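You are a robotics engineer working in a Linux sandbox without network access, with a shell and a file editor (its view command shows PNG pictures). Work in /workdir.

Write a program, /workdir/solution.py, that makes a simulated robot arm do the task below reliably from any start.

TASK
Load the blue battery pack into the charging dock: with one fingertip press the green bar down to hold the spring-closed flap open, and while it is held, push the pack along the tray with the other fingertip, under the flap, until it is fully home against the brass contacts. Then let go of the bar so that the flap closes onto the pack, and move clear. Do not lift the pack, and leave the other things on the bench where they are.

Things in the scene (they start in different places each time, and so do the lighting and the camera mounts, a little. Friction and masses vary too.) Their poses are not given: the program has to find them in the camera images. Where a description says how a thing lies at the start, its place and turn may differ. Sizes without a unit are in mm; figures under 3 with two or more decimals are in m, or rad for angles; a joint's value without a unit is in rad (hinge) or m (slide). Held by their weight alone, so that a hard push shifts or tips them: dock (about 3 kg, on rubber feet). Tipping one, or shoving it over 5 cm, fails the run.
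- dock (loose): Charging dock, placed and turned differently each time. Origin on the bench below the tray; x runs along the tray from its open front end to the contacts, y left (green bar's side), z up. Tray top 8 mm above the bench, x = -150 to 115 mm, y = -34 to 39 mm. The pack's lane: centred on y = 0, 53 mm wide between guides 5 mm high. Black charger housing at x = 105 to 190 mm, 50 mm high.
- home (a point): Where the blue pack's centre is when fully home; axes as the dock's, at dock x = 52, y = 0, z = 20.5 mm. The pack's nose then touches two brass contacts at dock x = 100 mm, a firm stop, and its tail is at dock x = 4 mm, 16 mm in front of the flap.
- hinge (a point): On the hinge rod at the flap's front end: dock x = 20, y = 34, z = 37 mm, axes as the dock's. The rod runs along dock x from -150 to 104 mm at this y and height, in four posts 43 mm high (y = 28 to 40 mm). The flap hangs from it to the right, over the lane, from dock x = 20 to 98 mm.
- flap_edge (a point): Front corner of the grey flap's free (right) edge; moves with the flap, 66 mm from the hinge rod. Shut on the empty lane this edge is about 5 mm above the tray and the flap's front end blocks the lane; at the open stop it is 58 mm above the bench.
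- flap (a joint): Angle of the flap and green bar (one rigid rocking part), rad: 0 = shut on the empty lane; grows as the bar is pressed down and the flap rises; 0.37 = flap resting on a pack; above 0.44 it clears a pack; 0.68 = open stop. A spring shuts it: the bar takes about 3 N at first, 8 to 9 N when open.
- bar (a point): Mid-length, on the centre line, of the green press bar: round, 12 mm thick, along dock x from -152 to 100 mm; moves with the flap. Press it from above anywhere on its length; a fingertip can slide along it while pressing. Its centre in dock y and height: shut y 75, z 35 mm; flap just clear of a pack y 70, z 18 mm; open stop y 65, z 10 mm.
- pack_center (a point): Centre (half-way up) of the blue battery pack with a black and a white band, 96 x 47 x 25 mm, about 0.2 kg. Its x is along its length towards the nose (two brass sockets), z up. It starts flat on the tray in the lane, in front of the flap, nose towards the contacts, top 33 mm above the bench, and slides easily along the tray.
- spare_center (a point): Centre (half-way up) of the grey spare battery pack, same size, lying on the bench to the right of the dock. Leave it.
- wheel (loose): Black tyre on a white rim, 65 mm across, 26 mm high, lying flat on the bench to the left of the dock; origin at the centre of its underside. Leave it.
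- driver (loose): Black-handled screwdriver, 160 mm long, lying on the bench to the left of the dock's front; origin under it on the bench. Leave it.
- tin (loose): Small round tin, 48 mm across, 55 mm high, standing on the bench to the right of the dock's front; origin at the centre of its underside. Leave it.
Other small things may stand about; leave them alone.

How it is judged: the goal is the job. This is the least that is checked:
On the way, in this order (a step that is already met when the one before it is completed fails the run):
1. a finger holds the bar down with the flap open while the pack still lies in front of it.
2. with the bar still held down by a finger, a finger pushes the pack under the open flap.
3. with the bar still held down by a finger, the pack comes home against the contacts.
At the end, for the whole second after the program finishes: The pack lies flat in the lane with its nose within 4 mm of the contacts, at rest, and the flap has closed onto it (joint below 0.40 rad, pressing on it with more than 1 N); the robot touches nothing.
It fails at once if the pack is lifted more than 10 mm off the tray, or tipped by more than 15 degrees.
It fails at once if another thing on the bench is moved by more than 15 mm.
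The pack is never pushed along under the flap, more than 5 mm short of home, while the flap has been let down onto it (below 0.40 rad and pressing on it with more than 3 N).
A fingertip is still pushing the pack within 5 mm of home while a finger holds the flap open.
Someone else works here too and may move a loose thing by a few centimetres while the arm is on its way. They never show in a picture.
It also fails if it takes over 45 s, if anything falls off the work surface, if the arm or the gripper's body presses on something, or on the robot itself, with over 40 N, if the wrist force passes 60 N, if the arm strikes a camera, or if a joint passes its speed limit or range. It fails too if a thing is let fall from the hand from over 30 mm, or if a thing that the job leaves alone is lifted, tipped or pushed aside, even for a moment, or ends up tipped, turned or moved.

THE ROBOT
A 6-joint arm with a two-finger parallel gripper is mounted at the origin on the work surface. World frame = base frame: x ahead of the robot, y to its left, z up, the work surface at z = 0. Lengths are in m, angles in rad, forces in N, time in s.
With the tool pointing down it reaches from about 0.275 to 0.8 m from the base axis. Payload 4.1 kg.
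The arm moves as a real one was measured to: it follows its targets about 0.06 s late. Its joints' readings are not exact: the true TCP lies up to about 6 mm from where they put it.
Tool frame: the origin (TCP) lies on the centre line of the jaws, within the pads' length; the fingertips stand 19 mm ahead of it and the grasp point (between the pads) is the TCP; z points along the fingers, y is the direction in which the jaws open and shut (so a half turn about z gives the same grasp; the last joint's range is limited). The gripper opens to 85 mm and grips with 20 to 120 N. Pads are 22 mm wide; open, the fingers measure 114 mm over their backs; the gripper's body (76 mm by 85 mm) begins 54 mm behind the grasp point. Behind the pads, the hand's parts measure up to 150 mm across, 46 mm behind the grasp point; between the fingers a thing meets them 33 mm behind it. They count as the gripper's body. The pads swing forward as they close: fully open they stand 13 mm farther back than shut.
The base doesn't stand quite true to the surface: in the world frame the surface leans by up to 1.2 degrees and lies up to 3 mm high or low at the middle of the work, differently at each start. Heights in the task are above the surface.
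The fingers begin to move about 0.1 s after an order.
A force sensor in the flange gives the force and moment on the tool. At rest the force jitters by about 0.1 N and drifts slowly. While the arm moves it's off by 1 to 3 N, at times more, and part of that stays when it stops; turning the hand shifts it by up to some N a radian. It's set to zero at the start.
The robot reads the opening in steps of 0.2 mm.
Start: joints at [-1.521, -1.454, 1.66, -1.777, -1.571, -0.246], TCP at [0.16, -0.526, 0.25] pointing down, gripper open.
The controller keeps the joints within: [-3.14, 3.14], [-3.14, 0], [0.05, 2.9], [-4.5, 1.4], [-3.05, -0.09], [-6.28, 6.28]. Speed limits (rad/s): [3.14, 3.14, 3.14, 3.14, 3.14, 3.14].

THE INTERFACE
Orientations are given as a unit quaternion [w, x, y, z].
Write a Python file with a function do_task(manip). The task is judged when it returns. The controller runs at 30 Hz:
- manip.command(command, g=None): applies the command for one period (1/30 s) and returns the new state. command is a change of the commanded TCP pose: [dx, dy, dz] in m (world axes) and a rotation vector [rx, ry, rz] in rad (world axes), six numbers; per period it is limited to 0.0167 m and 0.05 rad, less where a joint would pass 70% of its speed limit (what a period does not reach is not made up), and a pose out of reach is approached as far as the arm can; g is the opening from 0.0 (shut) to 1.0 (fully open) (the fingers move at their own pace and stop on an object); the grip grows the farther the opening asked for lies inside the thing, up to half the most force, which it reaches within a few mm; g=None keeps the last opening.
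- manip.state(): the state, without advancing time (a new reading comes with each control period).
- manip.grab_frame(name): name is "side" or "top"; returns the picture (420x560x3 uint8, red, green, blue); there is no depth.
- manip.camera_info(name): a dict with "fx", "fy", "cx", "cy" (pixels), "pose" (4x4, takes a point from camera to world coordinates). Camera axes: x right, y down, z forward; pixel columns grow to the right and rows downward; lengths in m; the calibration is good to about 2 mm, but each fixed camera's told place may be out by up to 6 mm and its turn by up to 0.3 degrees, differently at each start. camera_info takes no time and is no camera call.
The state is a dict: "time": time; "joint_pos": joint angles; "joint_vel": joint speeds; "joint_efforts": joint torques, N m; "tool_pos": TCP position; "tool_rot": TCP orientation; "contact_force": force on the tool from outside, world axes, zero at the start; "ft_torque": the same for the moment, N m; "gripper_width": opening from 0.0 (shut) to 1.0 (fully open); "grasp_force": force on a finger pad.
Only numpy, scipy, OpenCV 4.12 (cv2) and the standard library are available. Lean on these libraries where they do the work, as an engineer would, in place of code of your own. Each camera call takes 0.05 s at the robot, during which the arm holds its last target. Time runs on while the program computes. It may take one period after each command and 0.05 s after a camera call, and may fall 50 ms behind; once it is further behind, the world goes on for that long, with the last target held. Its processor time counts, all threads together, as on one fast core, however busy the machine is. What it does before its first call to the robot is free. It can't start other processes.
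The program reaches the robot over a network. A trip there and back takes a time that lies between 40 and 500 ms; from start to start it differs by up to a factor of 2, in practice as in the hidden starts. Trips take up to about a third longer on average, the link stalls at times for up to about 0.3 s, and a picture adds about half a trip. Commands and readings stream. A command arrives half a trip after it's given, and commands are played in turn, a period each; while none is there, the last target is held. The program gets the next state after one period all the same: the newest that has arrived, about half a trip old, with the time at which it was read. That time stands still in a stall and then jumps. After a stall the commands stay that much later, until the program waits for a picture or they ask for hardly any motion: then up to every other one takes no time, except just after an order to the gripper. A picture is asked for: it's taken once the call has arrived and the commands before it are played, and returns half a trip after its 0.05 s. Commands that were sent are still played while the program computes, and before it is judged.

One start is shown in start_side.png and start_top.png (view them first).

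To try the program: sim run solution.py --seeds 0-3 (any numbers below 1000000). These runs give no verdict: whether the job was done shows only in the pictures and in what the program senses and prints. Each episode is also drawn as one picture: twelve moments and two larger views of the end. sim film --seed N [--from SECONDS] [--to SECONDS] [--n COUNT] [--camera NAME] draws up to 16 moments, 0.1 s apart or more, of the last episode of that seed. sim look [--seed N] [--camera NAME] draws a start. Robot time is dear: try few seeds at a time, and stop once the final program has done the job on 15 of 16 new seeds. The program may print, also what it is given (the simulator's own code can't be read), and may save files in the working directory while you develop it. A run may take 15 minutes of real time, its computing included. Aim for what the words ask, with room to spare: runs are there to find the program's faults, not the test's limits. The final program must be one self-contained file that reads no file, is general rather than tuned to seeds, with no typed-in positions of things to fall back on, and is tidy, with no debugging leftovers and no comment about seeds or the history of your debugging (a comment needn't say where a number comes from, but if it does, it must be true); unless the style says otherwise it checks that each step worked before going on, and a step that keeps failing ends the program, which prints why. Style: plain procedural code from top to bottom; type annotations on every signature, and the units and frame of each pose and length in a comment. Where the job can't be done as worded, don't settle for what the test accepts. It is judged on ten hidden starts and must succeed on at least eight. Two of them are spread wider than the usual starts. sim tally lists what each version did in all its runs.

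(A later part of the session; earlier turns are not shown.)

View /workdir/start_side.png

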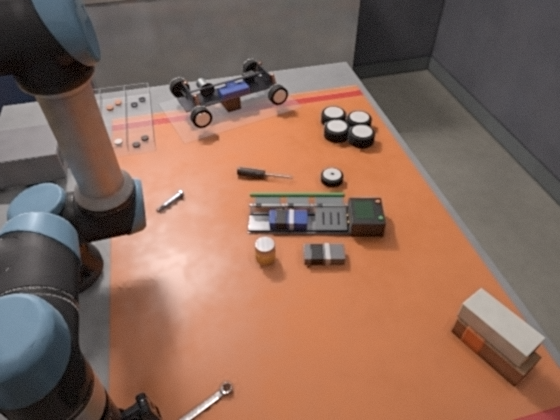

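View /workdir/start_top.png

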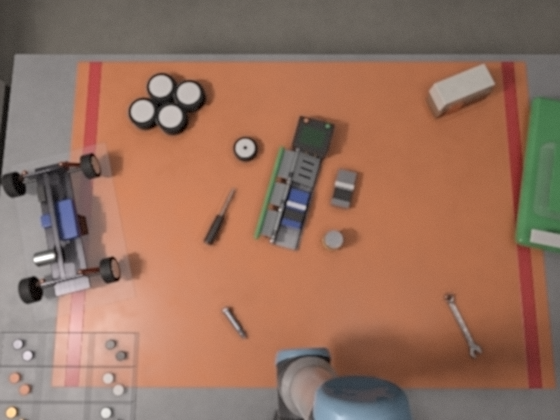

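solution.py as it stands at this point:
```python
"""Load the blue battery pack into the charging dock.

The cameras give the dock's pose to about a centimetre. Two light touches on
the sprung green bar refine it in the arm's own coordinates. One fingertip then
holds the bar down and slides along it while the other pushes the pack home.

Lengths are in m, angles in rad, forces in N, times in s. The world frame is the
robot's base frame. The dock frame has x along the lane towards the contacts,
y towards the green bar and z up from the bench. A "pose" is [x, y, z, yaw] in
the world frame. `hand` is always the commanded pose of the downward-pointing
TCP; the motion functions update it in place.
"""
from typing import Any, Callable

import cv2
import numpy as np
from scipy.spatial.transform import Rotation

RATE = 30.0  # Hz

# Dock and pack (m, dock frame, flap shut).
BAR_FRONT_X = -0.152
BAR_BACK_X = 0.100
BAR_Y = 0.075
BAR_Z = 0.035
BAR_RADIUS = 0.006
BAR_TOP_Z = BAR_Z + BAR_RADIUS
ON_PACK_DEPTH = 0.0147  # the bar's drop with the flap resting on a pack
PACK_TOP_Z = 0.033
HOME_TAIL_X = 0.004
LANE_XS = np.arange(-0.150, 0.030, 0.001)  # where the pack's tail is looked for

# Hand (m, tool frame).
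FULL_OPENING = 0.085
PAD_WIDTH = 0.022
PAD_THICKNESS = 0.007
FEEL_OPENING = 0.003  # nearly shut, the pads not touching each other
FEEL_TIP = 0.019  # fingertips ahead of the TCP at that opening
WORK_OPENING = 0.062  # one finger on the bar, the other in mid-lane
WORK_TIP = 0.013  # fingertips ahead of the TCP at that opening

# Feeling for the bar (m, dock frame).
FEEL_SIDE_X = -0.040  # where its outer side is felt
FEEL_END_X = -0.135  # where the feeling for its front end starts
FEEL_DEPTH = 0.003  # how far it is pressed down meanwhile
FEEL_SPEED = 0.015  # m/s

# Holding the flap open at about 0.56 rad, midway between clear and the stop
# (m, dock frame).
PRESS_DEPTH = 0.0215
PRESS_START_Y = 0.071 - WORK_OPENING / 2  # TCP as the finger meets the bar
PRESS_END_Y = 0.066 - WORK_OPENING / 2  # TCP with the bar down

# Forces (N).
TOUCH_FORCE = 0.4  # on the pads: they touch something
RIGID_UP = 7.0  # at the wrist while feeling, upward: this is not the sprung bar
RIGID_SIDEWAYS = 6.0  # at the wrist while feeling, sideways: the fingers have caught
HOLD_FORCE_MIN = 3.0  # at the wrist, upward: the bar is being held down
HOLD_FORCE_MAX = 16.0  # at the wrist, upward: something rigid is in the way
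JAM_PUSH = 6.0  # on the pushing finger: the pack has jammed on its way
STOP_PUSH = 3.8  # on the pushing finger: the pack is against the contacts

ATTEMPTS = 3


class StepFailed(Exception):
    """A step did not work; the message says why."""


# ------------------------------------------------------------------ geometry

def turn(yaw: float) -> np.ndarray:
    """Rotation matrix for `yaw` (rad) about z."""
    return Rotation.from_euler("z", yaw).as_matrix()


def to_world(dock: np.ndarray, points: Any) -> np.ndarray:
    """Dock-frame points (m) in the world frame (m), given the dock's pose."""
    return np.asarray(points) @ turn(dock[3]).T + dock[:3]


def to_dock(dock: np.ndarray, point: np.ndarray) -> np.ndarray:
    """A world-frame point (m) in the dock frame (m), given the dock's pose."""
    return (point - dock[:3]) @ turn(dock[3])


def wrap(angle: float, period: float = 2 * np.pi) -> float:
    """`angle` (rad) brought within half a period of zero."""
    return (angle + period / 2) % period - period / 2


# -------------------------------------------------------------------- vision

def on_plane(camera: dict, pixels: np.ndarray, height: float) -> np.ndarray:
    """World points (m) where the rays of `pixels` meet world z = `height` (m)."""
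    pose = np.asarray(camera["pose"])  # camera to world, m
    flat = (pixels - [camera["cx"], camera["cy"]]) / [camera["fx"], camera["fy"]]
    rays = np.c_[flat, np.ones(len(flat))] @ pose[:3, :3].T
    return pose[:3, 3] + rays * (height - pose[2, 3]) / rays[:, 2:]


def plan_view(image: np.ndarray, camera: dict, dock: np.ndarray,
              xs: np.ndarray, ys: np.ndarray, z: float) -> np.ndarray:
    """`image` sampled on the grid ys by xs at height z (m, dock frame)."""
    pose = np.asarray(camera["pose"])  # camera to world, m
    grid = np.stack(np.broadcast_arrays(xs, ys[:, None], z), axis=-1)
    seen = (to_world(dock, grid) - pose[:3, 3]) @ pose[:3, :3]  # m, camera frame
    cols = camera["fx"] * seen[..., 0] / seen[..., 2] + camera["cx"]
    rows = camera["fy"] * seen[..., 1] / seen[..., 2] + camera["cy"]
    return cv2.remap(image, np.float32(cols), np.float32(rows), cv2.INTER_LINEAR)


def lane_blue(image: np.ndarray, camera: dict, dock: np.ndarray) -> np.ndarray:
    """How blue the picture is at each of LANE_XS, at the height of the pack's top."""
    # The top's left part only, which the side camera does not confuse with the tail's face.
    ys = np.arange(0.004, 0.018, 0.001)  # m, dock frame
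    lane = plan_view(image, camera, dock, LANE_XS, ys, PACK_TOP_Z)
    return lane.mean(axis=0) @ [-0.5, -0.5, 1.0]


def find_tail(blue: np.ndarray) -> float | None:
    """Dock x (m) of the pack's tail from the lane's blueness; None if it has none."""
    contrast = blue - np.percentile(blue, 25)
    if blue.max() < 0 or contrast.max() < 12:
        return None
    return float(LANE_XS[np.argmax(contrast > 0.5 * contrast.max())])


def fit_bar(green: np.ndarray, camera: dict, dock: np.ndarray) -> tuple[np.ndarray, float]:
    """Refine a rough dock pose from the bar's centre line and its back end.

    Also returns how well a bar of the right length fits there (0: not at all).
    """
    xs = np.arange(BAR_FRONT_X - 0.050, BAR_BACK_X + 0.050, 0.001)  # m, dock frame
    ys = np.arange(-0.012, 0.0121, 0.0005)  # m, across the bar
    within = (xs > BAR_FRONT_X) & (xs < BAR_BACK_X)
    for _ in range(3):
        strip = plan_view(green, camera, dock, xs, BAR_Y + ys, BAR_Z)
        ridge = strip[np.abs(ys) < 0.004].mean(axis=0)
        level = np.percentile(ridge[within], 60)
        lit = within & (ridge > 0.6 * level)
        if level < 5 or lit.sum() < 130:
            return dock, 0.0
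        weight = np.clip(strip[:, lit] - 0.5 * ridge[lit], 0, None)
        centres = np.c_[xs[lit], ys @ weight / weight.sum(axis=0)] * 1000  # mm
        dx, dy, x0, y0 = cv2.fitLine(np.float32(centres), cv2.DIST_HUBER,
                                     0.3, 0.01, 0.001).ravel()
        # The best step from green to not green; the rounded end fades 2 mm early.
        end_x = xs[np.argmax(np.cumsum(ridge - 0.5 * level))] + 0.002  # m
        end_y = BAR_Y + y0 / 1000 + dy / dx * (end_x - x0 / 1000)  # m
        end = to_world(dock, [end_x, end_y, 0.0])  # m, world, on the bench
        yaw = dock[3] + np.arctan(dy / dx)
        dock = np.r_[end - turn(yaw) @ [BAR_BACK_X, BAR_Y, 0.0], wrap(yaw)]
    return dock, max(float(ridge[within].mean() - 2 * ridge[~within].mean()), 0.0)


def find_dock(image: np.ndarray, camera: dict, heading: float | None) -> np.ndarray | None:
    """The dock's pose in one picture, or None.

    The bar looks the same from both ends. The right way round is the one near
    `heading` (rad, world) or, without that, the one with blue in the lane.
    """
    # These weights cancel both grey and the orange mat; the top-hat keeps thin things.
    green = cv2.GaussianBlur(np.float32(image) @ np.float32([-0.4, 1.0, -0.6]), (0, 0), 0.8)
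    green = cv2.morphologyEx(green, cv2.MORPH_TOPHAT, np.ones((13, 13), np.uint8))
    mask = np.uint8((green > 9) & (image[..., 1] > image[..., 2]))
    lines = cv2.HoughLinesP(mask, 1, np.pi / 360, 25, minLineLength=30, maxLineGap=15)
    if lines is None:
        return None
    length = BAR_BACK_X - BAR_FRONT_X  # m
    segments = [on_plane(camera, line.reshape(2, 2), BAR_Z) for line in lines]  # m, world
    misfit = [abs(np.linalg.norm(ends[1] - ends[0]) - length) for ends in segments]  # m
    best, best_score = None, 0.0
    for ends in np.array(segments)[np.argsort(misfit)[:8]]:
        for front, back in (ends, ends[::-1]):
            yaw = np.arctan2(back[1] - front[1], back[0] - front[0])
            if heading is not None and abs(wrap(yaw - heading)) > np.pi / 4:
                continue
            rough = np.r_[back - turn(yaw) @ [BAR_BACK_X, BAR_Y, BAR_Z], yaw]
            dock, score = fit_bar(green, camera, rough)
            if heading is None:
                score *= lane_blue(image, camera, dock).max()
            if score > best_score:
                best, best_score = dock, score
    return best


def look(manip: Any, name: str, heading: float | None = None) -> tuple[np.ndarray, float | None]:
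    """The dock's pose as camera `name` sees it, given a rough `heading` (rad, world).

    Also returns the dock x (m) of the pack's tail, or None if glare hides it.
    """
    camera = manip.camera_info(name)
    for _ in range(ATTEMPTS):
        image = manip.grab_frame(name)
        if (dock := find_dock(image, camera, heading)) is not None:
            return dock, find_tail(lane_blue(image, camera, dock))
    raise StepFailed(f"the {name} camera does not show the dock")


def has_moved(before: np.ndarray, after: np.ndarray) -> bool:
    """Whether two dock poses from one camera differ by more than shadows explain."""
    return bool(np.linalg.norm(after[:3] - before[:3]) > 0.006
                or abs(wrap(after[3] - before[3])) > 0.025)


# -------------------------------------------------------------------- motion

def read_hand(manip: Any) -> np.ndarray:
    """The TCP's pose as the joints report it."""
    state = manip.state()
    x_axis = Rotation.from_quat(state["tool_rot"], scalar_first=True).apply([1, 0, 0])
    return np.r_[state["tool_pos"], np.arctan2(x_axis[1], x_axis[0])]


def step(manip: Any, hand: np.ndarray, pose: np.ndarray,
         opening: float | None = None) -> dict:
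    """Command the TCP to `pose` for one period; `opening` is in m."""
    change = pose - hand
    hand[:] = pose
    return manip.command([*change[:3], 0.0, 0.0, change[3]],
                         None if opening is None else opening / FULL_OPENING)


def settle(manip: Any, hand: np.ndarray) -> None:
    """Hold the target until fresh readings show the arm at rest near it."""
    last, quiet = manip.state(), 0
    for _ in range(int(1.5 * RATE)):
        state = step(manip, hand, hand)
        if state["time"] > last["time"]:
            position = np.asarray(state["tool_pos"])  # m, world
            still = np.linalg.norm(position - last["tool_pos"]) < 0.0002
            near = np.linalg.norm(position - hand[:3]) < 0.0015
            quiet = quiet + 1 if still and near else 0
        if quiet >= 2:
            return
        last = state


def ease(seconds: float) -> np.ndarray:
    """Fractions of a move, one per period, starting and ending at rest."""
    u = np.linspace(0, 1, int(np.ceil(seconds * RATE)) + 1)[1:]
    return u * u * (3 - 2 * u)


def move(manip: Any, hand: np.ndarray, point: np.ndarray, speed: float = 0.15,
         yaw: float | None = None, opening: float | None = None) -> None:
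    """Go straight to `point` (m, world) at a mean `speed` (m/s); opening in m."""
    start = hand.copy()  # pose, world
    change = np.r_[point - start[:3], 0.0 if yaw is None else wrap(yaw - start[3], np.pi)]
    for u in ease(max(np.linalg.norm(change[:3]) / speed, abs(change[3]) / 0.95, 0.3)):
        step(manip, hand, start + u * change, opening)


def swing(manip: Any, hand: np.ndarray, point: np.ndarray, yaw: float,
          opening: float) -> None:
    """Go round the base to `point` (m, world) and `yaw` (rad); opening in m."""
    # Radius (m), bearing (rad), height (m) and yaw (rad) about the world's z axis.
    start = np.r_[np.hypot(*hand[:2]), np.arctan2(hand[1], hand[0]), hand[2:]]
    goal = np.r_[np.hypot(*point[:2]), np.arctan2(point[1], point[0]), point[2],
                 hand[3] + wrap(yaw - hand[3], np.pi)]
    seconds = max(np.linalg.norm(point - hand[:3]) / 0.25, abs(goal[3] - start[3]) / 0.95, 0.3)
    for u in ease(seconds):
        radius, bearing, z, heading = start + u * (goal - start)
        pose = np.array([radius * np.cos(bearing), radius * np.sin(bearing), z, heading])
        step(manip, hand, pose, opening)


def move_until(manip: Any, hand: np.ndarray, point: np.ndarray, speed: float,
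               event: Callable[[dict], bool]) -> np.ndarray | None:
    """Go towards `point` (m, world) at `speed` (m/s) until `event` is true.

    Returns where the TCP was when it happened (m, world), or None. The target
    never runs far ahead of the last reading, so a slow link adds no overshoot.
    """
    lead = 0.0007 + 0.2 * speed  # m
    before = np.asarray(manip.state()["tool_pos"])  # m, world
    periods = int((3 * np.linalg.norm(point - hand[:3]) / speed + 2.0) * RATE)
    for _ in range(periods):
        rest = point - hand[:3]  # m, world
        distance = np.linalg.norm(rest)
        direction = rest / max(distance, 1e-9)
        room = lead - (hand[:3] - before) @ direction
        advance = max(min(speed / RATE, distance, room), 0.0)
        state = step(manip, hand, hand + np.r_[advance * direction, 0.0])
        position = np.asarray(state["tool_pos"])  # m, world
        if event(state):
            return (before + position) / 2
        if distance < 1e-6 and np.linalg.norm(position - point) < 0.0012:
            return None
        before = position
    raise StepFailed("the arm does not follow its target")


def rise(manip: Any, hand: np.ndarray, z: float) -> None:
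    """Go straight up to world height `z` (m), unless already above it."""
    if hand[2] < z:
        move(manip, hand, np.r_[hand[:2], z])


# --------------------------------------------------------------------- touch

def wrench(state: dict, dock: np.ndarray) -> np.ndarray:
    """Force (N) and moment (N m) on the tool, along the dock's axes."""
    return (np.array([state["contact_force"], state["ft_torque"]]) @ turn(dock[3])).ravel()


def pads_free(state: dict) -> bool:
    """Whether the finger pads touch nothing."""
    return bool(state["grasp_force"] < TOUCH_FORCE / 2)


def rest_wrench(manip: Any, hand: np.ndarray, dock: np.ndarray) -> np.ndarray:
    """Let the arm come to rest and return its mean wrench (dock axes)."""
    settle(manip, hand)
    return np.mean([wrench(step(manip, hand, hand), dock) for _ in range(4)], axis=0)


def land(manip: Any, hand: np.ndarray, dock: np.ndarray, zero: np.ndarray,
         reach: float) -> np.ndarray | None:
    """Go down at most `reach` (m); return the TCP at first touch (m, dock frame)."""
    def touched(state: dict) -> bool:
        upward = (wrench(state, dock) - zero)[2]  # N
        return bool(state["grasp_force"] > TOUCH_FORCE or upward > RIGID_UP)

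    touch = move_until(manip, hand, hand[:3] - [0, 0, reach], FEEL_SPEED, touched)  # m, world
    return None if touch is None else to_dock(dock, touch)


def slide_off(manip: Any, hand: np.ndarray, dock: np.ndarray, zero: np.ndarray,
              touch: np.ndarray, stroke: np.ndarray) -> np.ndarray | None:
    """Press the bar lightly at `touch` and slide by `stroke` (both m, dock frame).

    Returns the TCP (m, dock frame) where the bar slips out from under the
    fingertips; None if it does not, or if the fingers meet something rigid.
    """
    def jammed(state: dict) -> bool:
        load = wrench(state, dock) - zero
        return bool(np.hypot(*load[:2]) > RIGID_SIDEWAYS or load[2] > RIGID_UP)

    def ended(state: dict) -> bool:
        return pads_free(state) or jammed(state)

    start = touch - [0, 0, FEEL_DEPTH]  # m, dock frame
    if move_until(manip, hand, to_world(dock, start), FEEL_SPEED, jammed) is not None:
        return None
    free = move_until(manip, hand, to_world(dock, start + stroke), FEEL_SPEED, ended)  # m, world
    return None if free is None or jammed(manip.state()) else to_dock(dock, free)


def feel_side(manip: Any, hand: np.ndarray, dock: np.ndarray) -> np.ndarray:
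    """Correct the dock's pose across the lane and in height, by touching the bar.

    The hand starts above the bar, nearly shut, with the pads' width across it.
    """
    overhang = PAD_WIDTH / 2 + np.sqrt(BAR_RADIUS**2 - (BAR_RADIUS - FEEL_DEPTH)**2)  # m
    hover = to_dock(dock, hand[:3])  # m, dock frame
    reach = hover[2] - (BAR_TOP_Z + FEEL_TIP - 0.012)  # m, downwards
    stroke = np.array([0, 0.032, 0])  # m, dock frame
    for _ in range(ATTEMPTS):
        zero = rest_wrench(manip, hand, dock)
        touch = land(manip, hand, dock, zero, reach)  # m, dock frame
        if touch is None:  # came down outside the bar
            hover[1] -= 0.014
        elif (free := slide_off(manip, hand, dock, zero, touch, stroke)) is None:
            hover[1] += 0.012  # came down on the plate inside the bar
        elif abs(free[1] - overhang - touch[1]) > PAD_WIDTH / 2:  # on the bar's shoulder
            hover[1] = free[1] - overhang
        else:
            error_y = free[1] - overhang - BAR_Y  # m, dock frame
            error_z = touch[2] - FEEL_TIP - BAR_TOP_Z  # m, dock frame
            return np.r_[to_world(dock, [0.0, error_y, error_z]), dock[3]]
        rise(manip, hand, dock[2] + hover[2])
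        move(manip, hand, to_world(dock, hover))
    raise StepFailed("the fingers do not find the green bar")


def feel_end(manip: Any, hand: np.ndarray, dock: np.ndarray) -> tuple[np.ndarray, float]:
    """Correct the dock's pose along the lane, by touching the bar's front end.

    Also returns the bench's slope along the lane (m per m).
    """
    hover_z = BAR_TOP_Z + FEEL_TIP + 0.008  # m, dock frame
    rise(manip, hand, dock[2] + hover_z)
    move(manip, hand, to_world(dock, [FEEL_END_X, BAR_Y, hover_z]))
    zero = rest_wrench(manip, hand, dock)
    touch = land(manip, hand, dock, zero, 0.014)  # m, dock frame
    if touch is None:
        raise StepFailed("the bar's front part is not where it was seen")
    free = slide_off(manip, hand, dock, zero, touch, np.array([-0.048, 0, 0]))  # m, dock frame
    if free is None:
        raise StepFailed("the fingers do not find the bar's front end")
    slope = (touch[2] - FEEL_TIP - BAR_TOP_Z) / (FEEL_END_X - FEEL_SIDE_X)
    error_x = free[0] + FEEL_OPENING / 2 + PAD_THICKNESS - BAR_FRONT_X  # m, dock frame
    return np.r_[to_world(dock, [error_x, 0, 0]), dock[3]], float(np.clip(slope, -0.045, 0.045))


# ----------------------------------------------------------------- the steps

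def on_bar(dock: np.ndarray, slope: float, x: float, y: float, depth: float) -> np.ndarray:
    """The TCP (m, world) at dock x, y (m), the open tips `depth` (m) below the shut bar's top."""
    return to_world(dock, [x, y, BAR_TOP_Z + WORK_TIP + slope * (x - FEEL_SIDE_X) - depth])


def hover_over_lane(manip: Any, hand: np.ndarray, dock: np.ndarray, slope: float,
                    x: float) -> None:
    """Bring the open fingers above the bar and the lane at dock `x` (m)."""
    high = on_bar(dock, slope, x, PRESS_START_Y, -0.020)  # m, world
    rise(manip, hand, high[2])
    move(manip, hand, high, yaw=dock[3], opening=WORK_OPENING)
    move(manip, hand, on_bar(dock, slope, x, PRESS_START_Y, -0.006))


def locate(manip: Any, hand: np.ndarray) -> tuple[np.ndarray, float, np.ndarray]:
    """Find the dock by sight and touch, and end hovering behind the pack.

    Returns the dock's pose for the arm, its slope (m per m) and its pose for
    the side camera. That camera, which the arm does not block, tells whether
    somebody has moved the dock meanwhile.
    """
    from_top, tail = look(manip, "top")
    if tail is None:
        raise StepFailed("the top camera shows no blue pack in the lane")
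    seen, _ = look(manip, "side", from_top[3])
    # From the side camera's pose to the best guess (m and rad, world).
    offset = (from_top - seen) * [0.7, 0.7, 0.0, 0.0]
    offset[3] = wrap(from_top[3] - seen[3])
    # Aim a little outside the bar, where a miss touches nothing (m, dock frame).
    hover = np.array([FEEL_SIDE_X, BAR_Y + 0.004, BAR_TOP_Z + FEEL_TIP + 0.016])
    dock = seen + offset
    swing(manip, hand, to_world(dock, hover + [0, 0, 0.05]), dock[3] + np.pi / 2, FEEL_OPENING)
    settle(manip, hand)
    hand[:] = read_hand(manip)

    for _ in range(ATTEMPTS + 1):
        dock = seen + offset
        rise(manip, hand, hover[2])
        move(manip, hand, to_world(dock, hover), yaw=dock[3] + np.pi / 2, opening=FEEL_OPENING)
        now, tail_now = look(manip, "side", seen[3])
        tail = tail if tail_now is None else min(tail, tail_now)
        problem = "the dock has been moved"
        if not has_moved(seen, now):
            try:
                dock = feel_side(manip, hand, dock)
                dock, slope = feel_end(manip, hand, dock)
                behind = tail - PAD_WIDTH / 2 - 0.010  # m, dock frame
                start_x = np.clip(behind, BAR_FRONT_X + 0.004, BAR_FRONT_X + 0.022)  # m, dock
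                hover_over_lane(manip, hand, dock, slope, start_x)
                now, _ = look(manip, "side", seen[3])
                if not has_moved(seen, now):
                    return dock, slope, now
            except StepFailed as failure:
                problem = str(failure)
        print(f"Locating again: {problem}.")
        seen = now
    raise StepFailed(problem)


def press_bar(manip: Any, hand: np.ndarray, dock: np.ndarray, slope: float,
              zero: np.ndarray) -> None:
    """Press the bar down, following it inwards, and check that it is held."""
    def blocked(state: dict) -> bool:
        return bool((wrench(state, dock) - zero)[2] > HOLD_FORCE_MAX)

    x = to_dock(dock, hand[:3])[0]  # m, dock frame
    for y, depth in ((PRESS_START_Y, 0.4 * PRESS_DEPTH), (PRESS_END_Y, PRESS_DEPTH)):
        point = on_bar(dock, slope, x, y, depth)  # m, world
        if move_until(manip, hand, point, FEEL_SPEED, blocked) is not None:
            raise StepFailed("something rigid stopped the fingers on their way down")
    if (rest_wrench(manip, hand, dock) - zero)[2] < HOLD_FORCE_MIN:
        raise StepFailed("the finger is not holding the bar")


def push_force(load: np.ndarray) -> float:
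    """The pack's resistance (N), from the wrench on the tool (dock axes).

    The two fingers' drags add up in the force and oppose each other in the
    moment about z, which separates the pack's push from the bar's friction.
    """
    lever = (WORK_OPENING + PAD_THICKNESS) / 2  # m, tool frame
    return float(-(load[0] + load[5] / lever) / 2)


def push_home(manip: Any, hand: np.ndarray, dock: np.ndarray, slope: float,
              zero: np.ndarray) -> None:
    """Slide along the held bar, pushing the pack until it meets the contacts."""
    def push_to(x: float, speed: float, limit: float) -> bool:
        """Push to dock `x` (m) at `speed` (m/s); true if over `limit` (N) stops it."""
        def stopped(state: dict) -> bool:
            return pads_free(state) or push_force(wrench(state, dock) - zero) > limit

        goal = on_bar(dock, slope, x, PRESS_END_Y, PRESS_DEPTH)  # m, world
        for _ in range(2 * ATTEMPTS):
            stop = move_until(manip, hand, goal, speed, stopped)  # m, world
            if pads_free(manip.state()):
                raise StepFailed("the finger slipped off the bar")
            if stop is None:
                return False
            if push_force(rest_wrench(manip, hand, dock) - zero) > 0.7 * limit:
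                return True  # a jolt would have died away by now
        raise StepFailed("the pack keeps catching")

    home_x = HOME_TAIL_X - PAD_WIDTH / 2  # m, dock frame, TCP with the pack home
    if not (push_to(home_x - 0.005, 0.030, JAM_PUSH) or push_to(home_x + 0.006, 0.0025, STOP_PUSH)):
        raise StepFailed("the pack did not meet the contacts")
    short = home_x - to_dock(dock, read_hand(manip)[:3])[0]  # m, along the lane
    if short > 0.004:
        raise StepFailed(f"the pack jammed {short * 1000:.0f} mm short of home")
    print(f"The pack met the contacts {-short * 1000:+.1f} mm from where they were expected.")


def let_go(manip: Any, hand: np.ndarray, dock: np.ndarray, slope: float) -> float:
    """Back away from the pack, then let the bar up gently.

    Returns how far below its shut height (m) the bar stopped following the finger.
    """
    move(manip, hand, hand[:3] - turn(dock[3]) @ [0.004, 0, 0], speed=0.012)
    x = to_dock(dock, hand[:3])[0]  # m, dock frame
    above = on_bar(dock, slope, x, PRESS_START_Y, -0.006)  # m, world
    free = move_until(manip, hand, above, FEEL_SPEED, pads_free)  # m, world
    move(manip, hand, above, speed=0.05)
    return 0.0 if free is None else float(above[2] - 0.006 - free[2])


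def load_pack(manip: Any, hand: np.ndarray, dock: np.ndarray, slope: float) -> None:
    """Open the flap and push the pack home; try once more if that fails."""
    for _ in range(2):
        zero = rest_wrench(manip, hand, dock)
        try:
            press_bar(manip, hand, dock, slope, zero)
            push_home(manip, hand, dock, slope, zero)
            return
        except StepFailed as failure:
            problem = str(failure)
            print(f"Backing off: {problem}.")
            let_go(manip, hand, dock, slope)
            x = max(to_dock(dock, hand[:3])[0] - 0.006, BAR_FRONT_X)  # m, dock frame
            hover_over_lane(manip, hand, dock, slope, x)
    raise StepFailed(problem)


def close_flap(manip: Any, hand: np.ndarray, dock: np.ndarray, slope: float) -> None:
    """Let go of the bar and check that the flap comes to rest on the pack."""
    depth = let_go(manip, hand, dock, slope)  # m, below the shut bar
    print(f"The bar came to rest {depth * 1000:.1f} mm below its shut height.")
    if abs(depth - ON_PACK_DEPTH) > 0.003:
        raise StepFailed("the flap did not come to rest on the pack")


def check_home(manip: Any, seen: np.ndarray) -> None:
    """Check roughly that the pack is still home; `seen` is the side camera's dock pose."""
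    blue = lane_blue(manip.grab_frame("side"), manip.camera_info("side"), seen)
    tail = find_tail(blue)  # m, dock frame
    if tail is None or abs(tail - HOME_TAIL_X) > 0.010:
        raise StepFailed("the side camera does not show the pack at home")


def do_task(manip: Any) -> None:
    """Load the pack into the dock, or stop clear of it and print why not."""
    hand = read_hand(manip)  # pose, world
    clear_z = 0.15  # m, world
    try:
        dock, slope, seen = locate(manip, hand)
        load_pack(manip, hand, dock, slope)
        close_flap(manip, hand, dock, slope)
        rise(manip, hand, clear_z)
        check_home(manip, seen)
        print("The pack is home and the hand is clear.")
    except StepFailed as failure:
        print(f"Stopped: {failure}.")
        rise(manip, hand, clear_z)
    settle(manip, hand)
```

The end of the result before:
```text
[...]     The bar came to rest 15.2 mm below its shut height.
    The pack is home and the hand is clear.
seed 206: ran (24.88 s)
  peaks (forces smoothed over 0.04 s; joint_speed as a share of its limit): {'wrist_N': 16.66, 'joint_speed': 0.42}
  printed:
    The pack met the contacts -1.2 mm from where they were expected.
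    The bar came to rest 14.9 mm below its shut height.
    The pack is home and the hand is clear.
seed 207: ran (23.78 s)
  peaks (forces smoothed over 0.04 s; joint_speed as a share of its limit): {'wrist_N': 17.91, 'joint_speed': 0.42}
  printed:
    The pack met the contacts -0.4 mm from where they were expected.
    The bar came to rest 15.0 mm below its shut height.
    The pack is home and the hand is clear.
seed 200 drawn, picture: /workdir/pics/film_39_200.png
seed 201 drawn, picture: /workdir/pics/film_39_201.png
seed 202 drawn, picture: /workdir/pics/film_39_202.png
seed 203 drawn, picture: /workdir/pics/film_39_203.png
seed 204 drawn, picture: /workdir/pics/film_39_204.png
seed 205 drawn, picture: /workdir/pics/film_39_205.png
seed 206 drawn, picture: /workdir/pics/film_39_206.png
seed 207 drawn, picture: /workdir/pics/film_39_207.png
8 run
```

```bash
cd /workdir; python3 - <<'E'
s=open('solution.py').read()
def rep(a,b):
    global s
    assert s.count(a)==1,a
    s=s.replace(a,b)
rep("so a slow link adds no overshoot.","which bounds the overshoot.")
rep("the bench's slope along","the dock's slope along")
rep("which the side camera does not confuse with the tail's face.","where the side camera sees least of the tail's face.")
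rep("# m, dock frame\n    for _ in range(ATTEMPTS):\n        zero","# m, dock frame\n    for _ in range(ATTEMPTS + 1):\n        zero")
open('solution.py','w').write(s)
E
for v in .0098 .0112; do cat solution.py wrap.txt > fb.py; cat >> fb.py <<E
_f=feel_side
def feel_side(m,hand,dock):
    d=dock+np.r_[turn(dock[3])@[0,$v,0],0]
    move(m,hand,hand[:3]+d[:3]-dock[:3])
    return _f(m,hand,d)
E
sim run fb.py --seeds 10; done
```

```text
seed 10: ran (28.47 s)
  peaks (forces smoothed over 0.04 s; joint_speed as a share of its limit): {'wrist_N': 17.69, 'joint_speed': 0.42}
  printed:
      0.1 look [array([ 0.5639, -0.0459, -0.    , -0.2857]), np.float64(-0.096)]
      0.2 look [array([ 0.5632, -0.0347,  0.    , -0.2864]), np.float64(-0.094)]
      3.8 look [array([ 0.564 , -0.0351,  0.    , -0.2872]), np.float64(-0.094)]
      5.7 land [-0.0399  0.0789  0.0581]
      6.1 slide_off [-0.0397  0.0817  0.0553]
      8.2 land [-0.0399  0.0654  0.0601]
      9.4 slide_off [-0.0398  0.0802  0.0573]
      9.4 feel_side [ 0.5634 -0.0437  0.0001 -0.2857]
     11.3 land [-0.1349  0.0749  0.0596]
     13.3 slide_off [-0.1592  0.0748  0.0567]
     13.3 feel_end [array([ 0.5646, -0.044 ,  0.0001, -0.2857]), np.float64(0.004)]
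     15.8 look [array([ 0.5634, -0.0348,  0.    , -0.287 ]), np.float64(-0.097)]
     18.3 press_bar None
    The pack met the contacts +0.3 mm from where they were expected.
     24.9 push_home None
     26.1 let_go 0.015157922948650267
    The bar came to rest 15.2 mm below its shut height.
    The pack is home and the hand is clear.
    data/r4de15417.pkl
seed 10 drawn, picture: /workdir/pics/film_40_10.png
1 run
seed 10: ran (28.48 s, 0.05 s of it while the program computed)
  peaks (forces smoothed over 0.04 s; joint_speed as a share of its limit): {'wrist_N': 17.11, 'joint_speed': 0.42}
  printed:
      0.1 look [array([ 0.5639, -0.0459, -0.    , -0.2857]), np.float64(-0.096)]
      0.3 look [array([ 0.5633, -0.0347, -0.    , -0.2861]), np.float64(-0.094)]
      3.9 look [array([ 0.5632, -0.0349,  0.    , -0.2875]), np.float64(-0.094)]
      5.8 land [-0.0399  0.0789  0.0571]
      6.2 slide_off [-0.0398  0.0811  0.0543]
      8.3 land [-0.0399  0.0649  0.0601]
      9.4 slide_off [-0.0397  0.0787  0.0573]
      9.4 feel_side [ 0.5634 -0.0438  0.0001 -0.2857]
     11.4 land [-0.1349  0.0749  0.0596]
     13.4 slide_off [-0.1592  0.0748  0.0568]
     13.4 feel_end [array([ 0.5646, -0.0442,  0.0001, -0.2857]), np.float64(0.0039)]
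     15.9 look [array([ 0.5634, -0.0348,  0.    , -0.2868]), np.float64(-0.097)]
     18.3 press_bar None
    The pack met the contacts +0.2 mm from where they were expected.
     24.9 push_home None
     26.1 let_go 0.015164228809175014
    The bar came to rest 15.2 mm below its shut height.
    The pack is home and the hand is clear.
    data/r4de15417.pkl
seed 10 drawn, picture: /workdir/pics/film_41_10.png
1 run
```

```bash
cd /workdir; sim run solution.py --seeds 300-307 | grep -v drawn
```

```text
seed 300: ran (25.13 s)
  peaks (forces smoothed over 0.04 s; joint_speed as a share of its limit): {'wrist_N': 17.05, 'joint_speed': 0.42}
  printed:
    The pack met the contacts -0.8 mm from where they were expected.
    The bar came to rest 15.0 mm below its shut height.
    The pack is home and the hand is clear.
seed 301: ran (24.57 s)
  peaks (forces smoothed over 0.04 s; joint_speed as a share of its limit): {'wrist_N': 16.24, 'joint_speed': 0.44}
  printed:
    The pack met the contacts -1.1 mm from where they were expected.
    The bar came to rest 14.4 mm below its shut height.
    The pack is home and the hand is clear.
seed 302: ran (25.9 s)
  peaks (forces smoothed over 0.04 s; joint_speed as a share of its limit): {'wrist_N': 20.75, 'joint_speed': 0.43}
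  printed:
    The pack met the contacts -0.6 mm from where they were expected.
    The bar came to rest 14.7 mm below its shut height.
    The pack is home and the hand is clear.
seed 303: ran (25.35 s)
  peaks (forces smoothed over 0.04 s; joint_speed as a share of its limit): {'wrist_N': 19.13, 'joint_speed': 0.41}
  printed:
    The pack met the contacts +0.2 mm from where they were expected.
    The bar came to rest 15.3 mm below its shut height.
    The pack is home and the hand is clear.
seed 304: ran (25.37 s)
  peaks (forces smoothed over 0.04 s; joint_speed as a share of its limit): {'wrist_N': 18.47, 'joint_speed': 0.47}
  printed:
    The pack met the contacts -0.6 mm from where they were expected.
    The bar came to rest 15.0 mm below its shut height.
    The pack is home and the hand is clear.
seed 305: ran (24.87 s)
  peaks (forces smoothed over 0.04 s; joint_speed as a share of its limit): {'wrist_N': 16.09, 'joint_speed': 0.43}
  printed:
    The pack met the contacts -0.8 mm from where they were expected.
    The bar came to rest 15.2 mm below its shut height.
    The pack is home and the hand is clear.
seed 306: ran (24.87 s)
  peaks (forces smoothed over 0.04 s; joint_speed as a share of its limit): {'wrist_N': 15.68, 'joint_speed': 0.44}
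  printed:
    The pack met the contacts -0.4 mm from where they were expected.
    The bar came to rest 15.0 mm below its shut height.
    The pack is home and the hand is clear.
seed 307: ran (25.47 s)
  peaks (forces smoothed over 0.04 s; joint_speed as a share of its limit): {'wrist_N': 17.44, 'joint_speed': 0.44}
  printed:
    The pack met the contacts +0.2 mm from where they were expected.
    The bar came to rest 14.9 mm below its shut height.
    The pack is home and the hand is clear.
8 run
```

```bash
cd /workdir; sim run solution.py --seeds 308-315 | grep -v drawn; sim tally | tail -25; python3 - <<'E'
import glob,cv2,numpy as np
r=[]
for s in range(300,316):
    im=cv2.imread(glob.glob('pics/film_*_%d.png'%s)[0])
    r.append(cv2.resize(im[830:1020,830:1090],None,fx=1.8,fy=1.8,interpolation=cv2.INTER_CUBIC))
cv2.imwrite('z1.png',np.vstack([np.hstack(r[i:i+4]) for i in range(0,16,4)]))
E
```

View /workdir/z1.png

```text
seed 308: ran (25.57 s)
  peaks (forces smoothed over 0.04 s; joint_speed as a share of its limit): {'wrist_N': 16.04, 'joint_speed': 0.47}
  printed:
    The pack met the contacts -0.4 mm from where they were expected.
    The bar came to rest 15.2 mm below its shut height.
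    The pack is home and the hand is clear.
seed 309: ran (25.55 s)
  peaks (forces smoothed over 0.04 s; joint_speed as a share of its limit): {'wrist_N': 17.11, 'joint_speed': 0.45}
  printed:
    The pack met the contacts -0.2 mm from where they were expected.
    The bar came to rest 15.1 mm below its shut height.
    The pack is home and the hand is clear.
seed 310: ran (26.32 s)
  peaks (forces smoothed over 0.04 s; joint_speed as a share of its limit): {'wrist_N': 17.47, 'joint_speed': 0.43}
  printed:
    The pack met the contacts -0.4 mm from where they were expected.
    The bar came to rest 14.5 mm below its shut height.
    The pack is home and the hand is clear.
seed 311: ran (25.29 s)
  peaks (forces smoothed over 0.04 s; joint_speed as a share of its limit): {'wrist_N': 16.45, 'joint_speed': 0.43}
  printed:
    The pack met the contacts -0.7 mm from where they were expected.
    The bar came to rest 14.7 mm below its shut height.
    The pack is home and the hand is clear.
seed 312: ran (25.39 s)
  peaks (forces smoothed over 0.04 s; joint_speed as a share of its limit): {'wrist_N': 18.74, 'joint_speed': 0.42}
  printed:
    The pack met the contacts -0.6 mm from where they were expected.
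    The bar came to rest 14.5 mm below its shut height.
    The pack is home and the hand is clear.
seed 313: ran (25.37 s)
  peaks (forces smoothed over 0.04 s; joint_speed as a share of its limit): {'wrist_N': 18.94, 'joint_speed': 0.42}
  printed:
    The pack met the contacts -1.1 mm from where they were expected.
    The bar came to rest 14.8 mm below its shut height.
    The pack is home and the hand is clear.
seed 314: ran (25.65 s)
  peaks (forces smoothed over 0.04 s; joint_speed as a share of its limit): {'wrist_N': 17.01, 'joint_speed': 0.43}
  printed:
    The pack met the contacts -0.5 mm from where they were expected.
    The bar came to rest 14.7 mm below its shut height.
    The pack is home and the hand is clear.
seed 315: ran (25.14 s)
  peaks (forces smoothed over 0.04 s; joint_speed as a share of its limit): {'wrist_N': 17.59, 'joint_speed': 0.43}
  printed:
    The pack met the contacts -0.0 mm from where they were expected.
    The bar came to rest 14.9 mm below its shut height.
    The pack is home and the hand is clear.
8 run
versions 1-3: 12 runs
version 4, dev.py: 4 runs, on seeds 3-6; peak wrist force 22 N, highest fall 0 mm, largest shift of a thing to be left alone 0 mm
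version 5, dev.py: 6 runs, on seeds 10-15; peak wrist force 21 N, highest fall 0 mm, largest shift of a thing to be left alone 0 mm
version 6, fa.py: 1 runs, on seeds 10; peak wrist force 20 N, highest fall 0 mm, largest shift of a thing to be left alone 0 mm
version 7, fb.py: 1 runs, on seeds 10; peak wrist force 15 N, highest fall 0 mm, largest shift of a thing to be left alone 0 mm
version 8, fc.py: 1 runs, on seeds 10; peak wrist force 16 N, highest fall 0 mm, largest shift of a thing to be left alone 0 mm
version 9, solution.py: 4 runs, on seeds 100-103; peak wrist force 18 N, highest fall 0 mm, largest shift of a thing to be left alone 0 mm
version 10, dev.py: 1 runs, on seeds 100; peak wrist force 18 N, highest fall 0 mm, largest shift of a thing to be left alone 0 mm
version 11, dev.py: 1 runs, on seeds 100; peak wrist force 16 N, highest fall 0 mm, largest shift of a thing to be left alone 0 mm
version 12, solution.py: 8 runs, on seeds 200-207; peak wrist force 21 N, highest fall 0 mm, largest shift of a thing to be left alone 0 mm
version 13, fb.py: 1 runs, on seeds 10; peak wrist force 18 N, highest fall 0 mm, largest shift of a thing to be left alone 0 mm
version 14, fb.py: 1 runs, on seeds 10; peak wrist force 17 N, highest fall 0 mm, largest shift of a thing to be left alone 0 mm
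version 15, solution.py as it stands: 16 runs, on seeds 300-315; peak wrist force 21 N, highest fall 0 mm, largest shift of a thing to be left alone 0 mm
```

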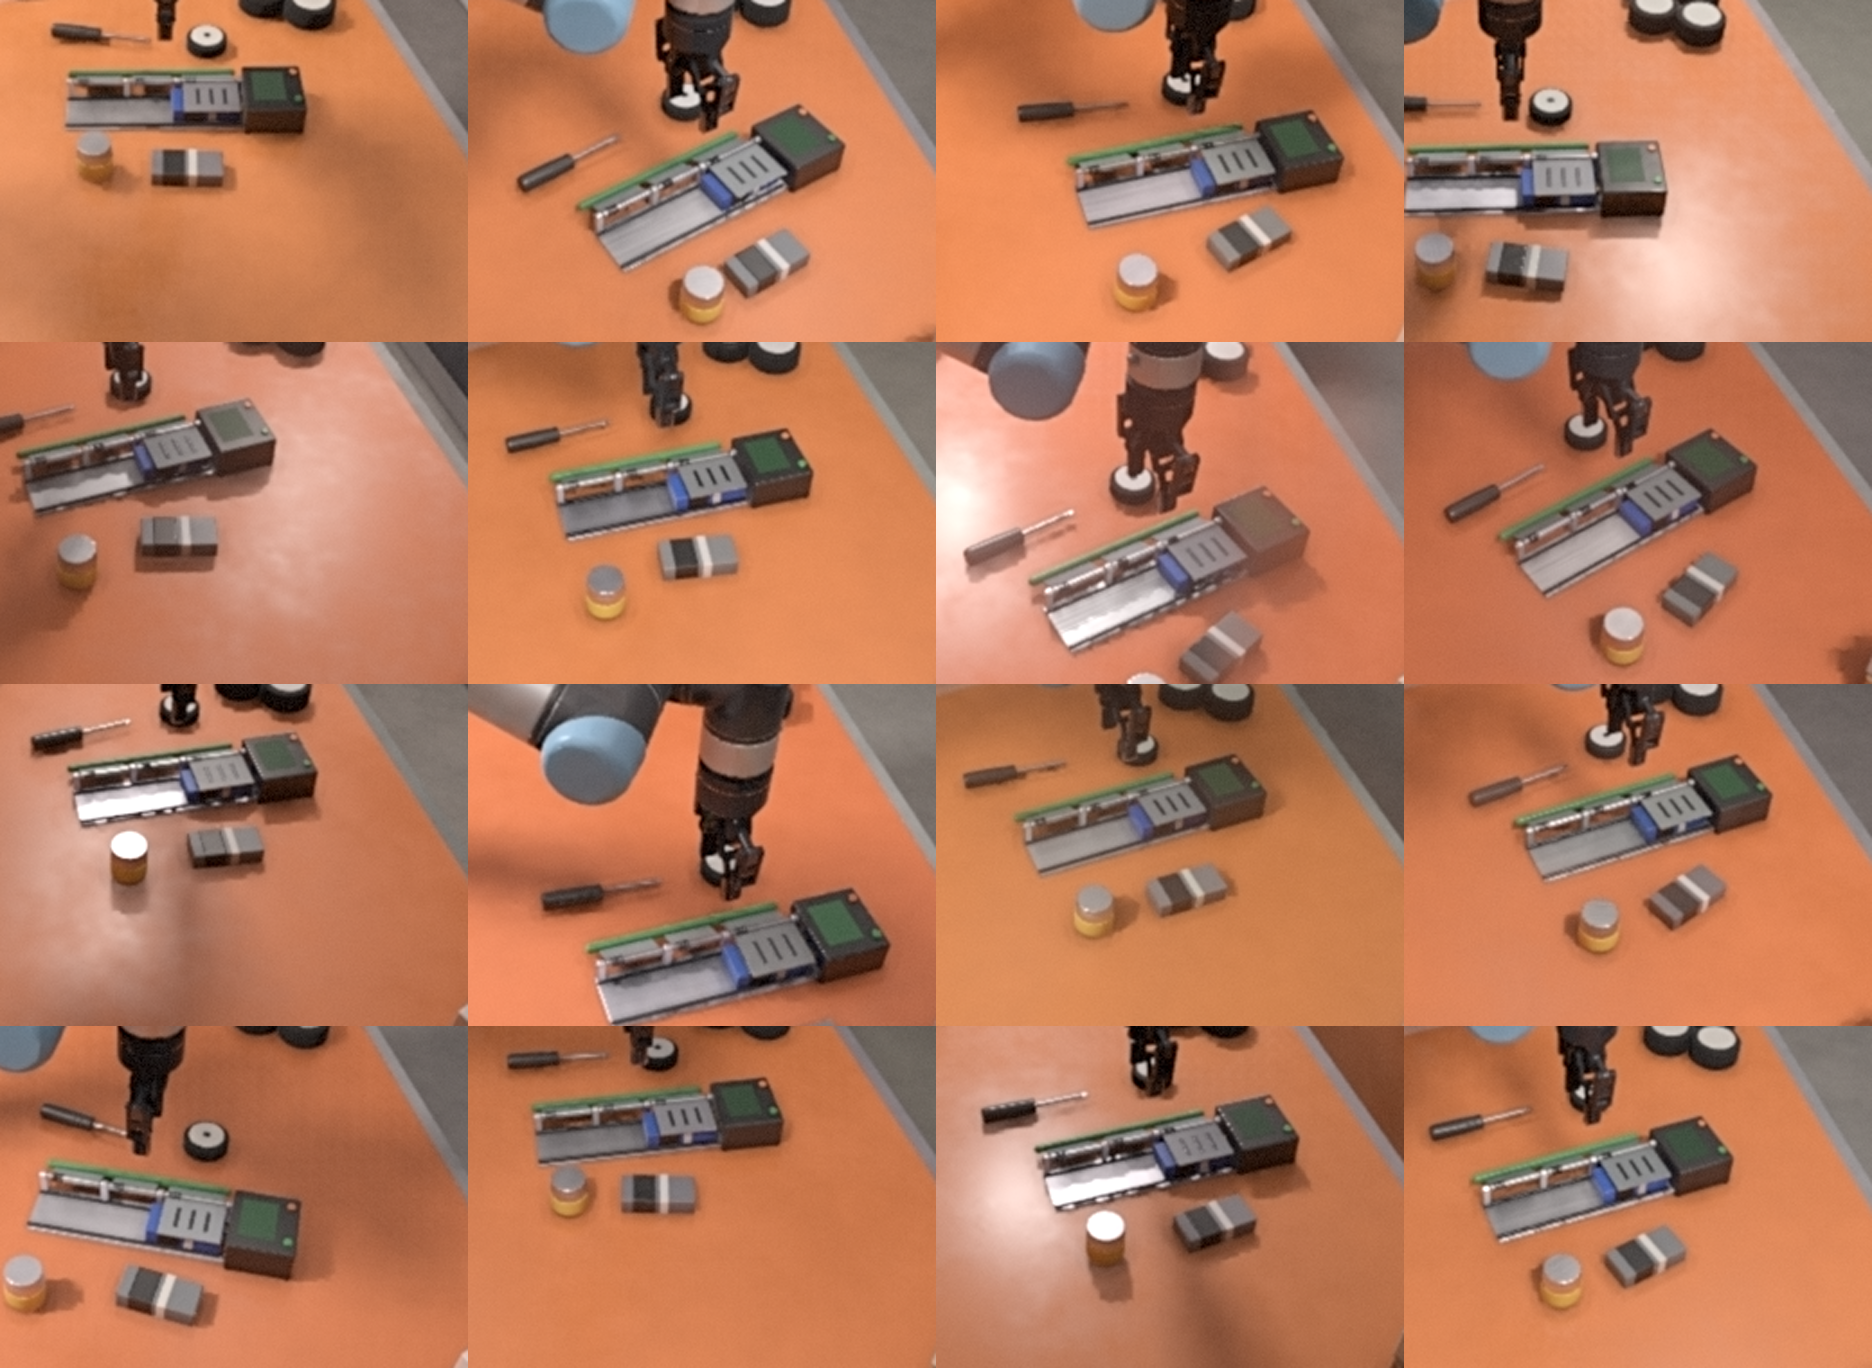

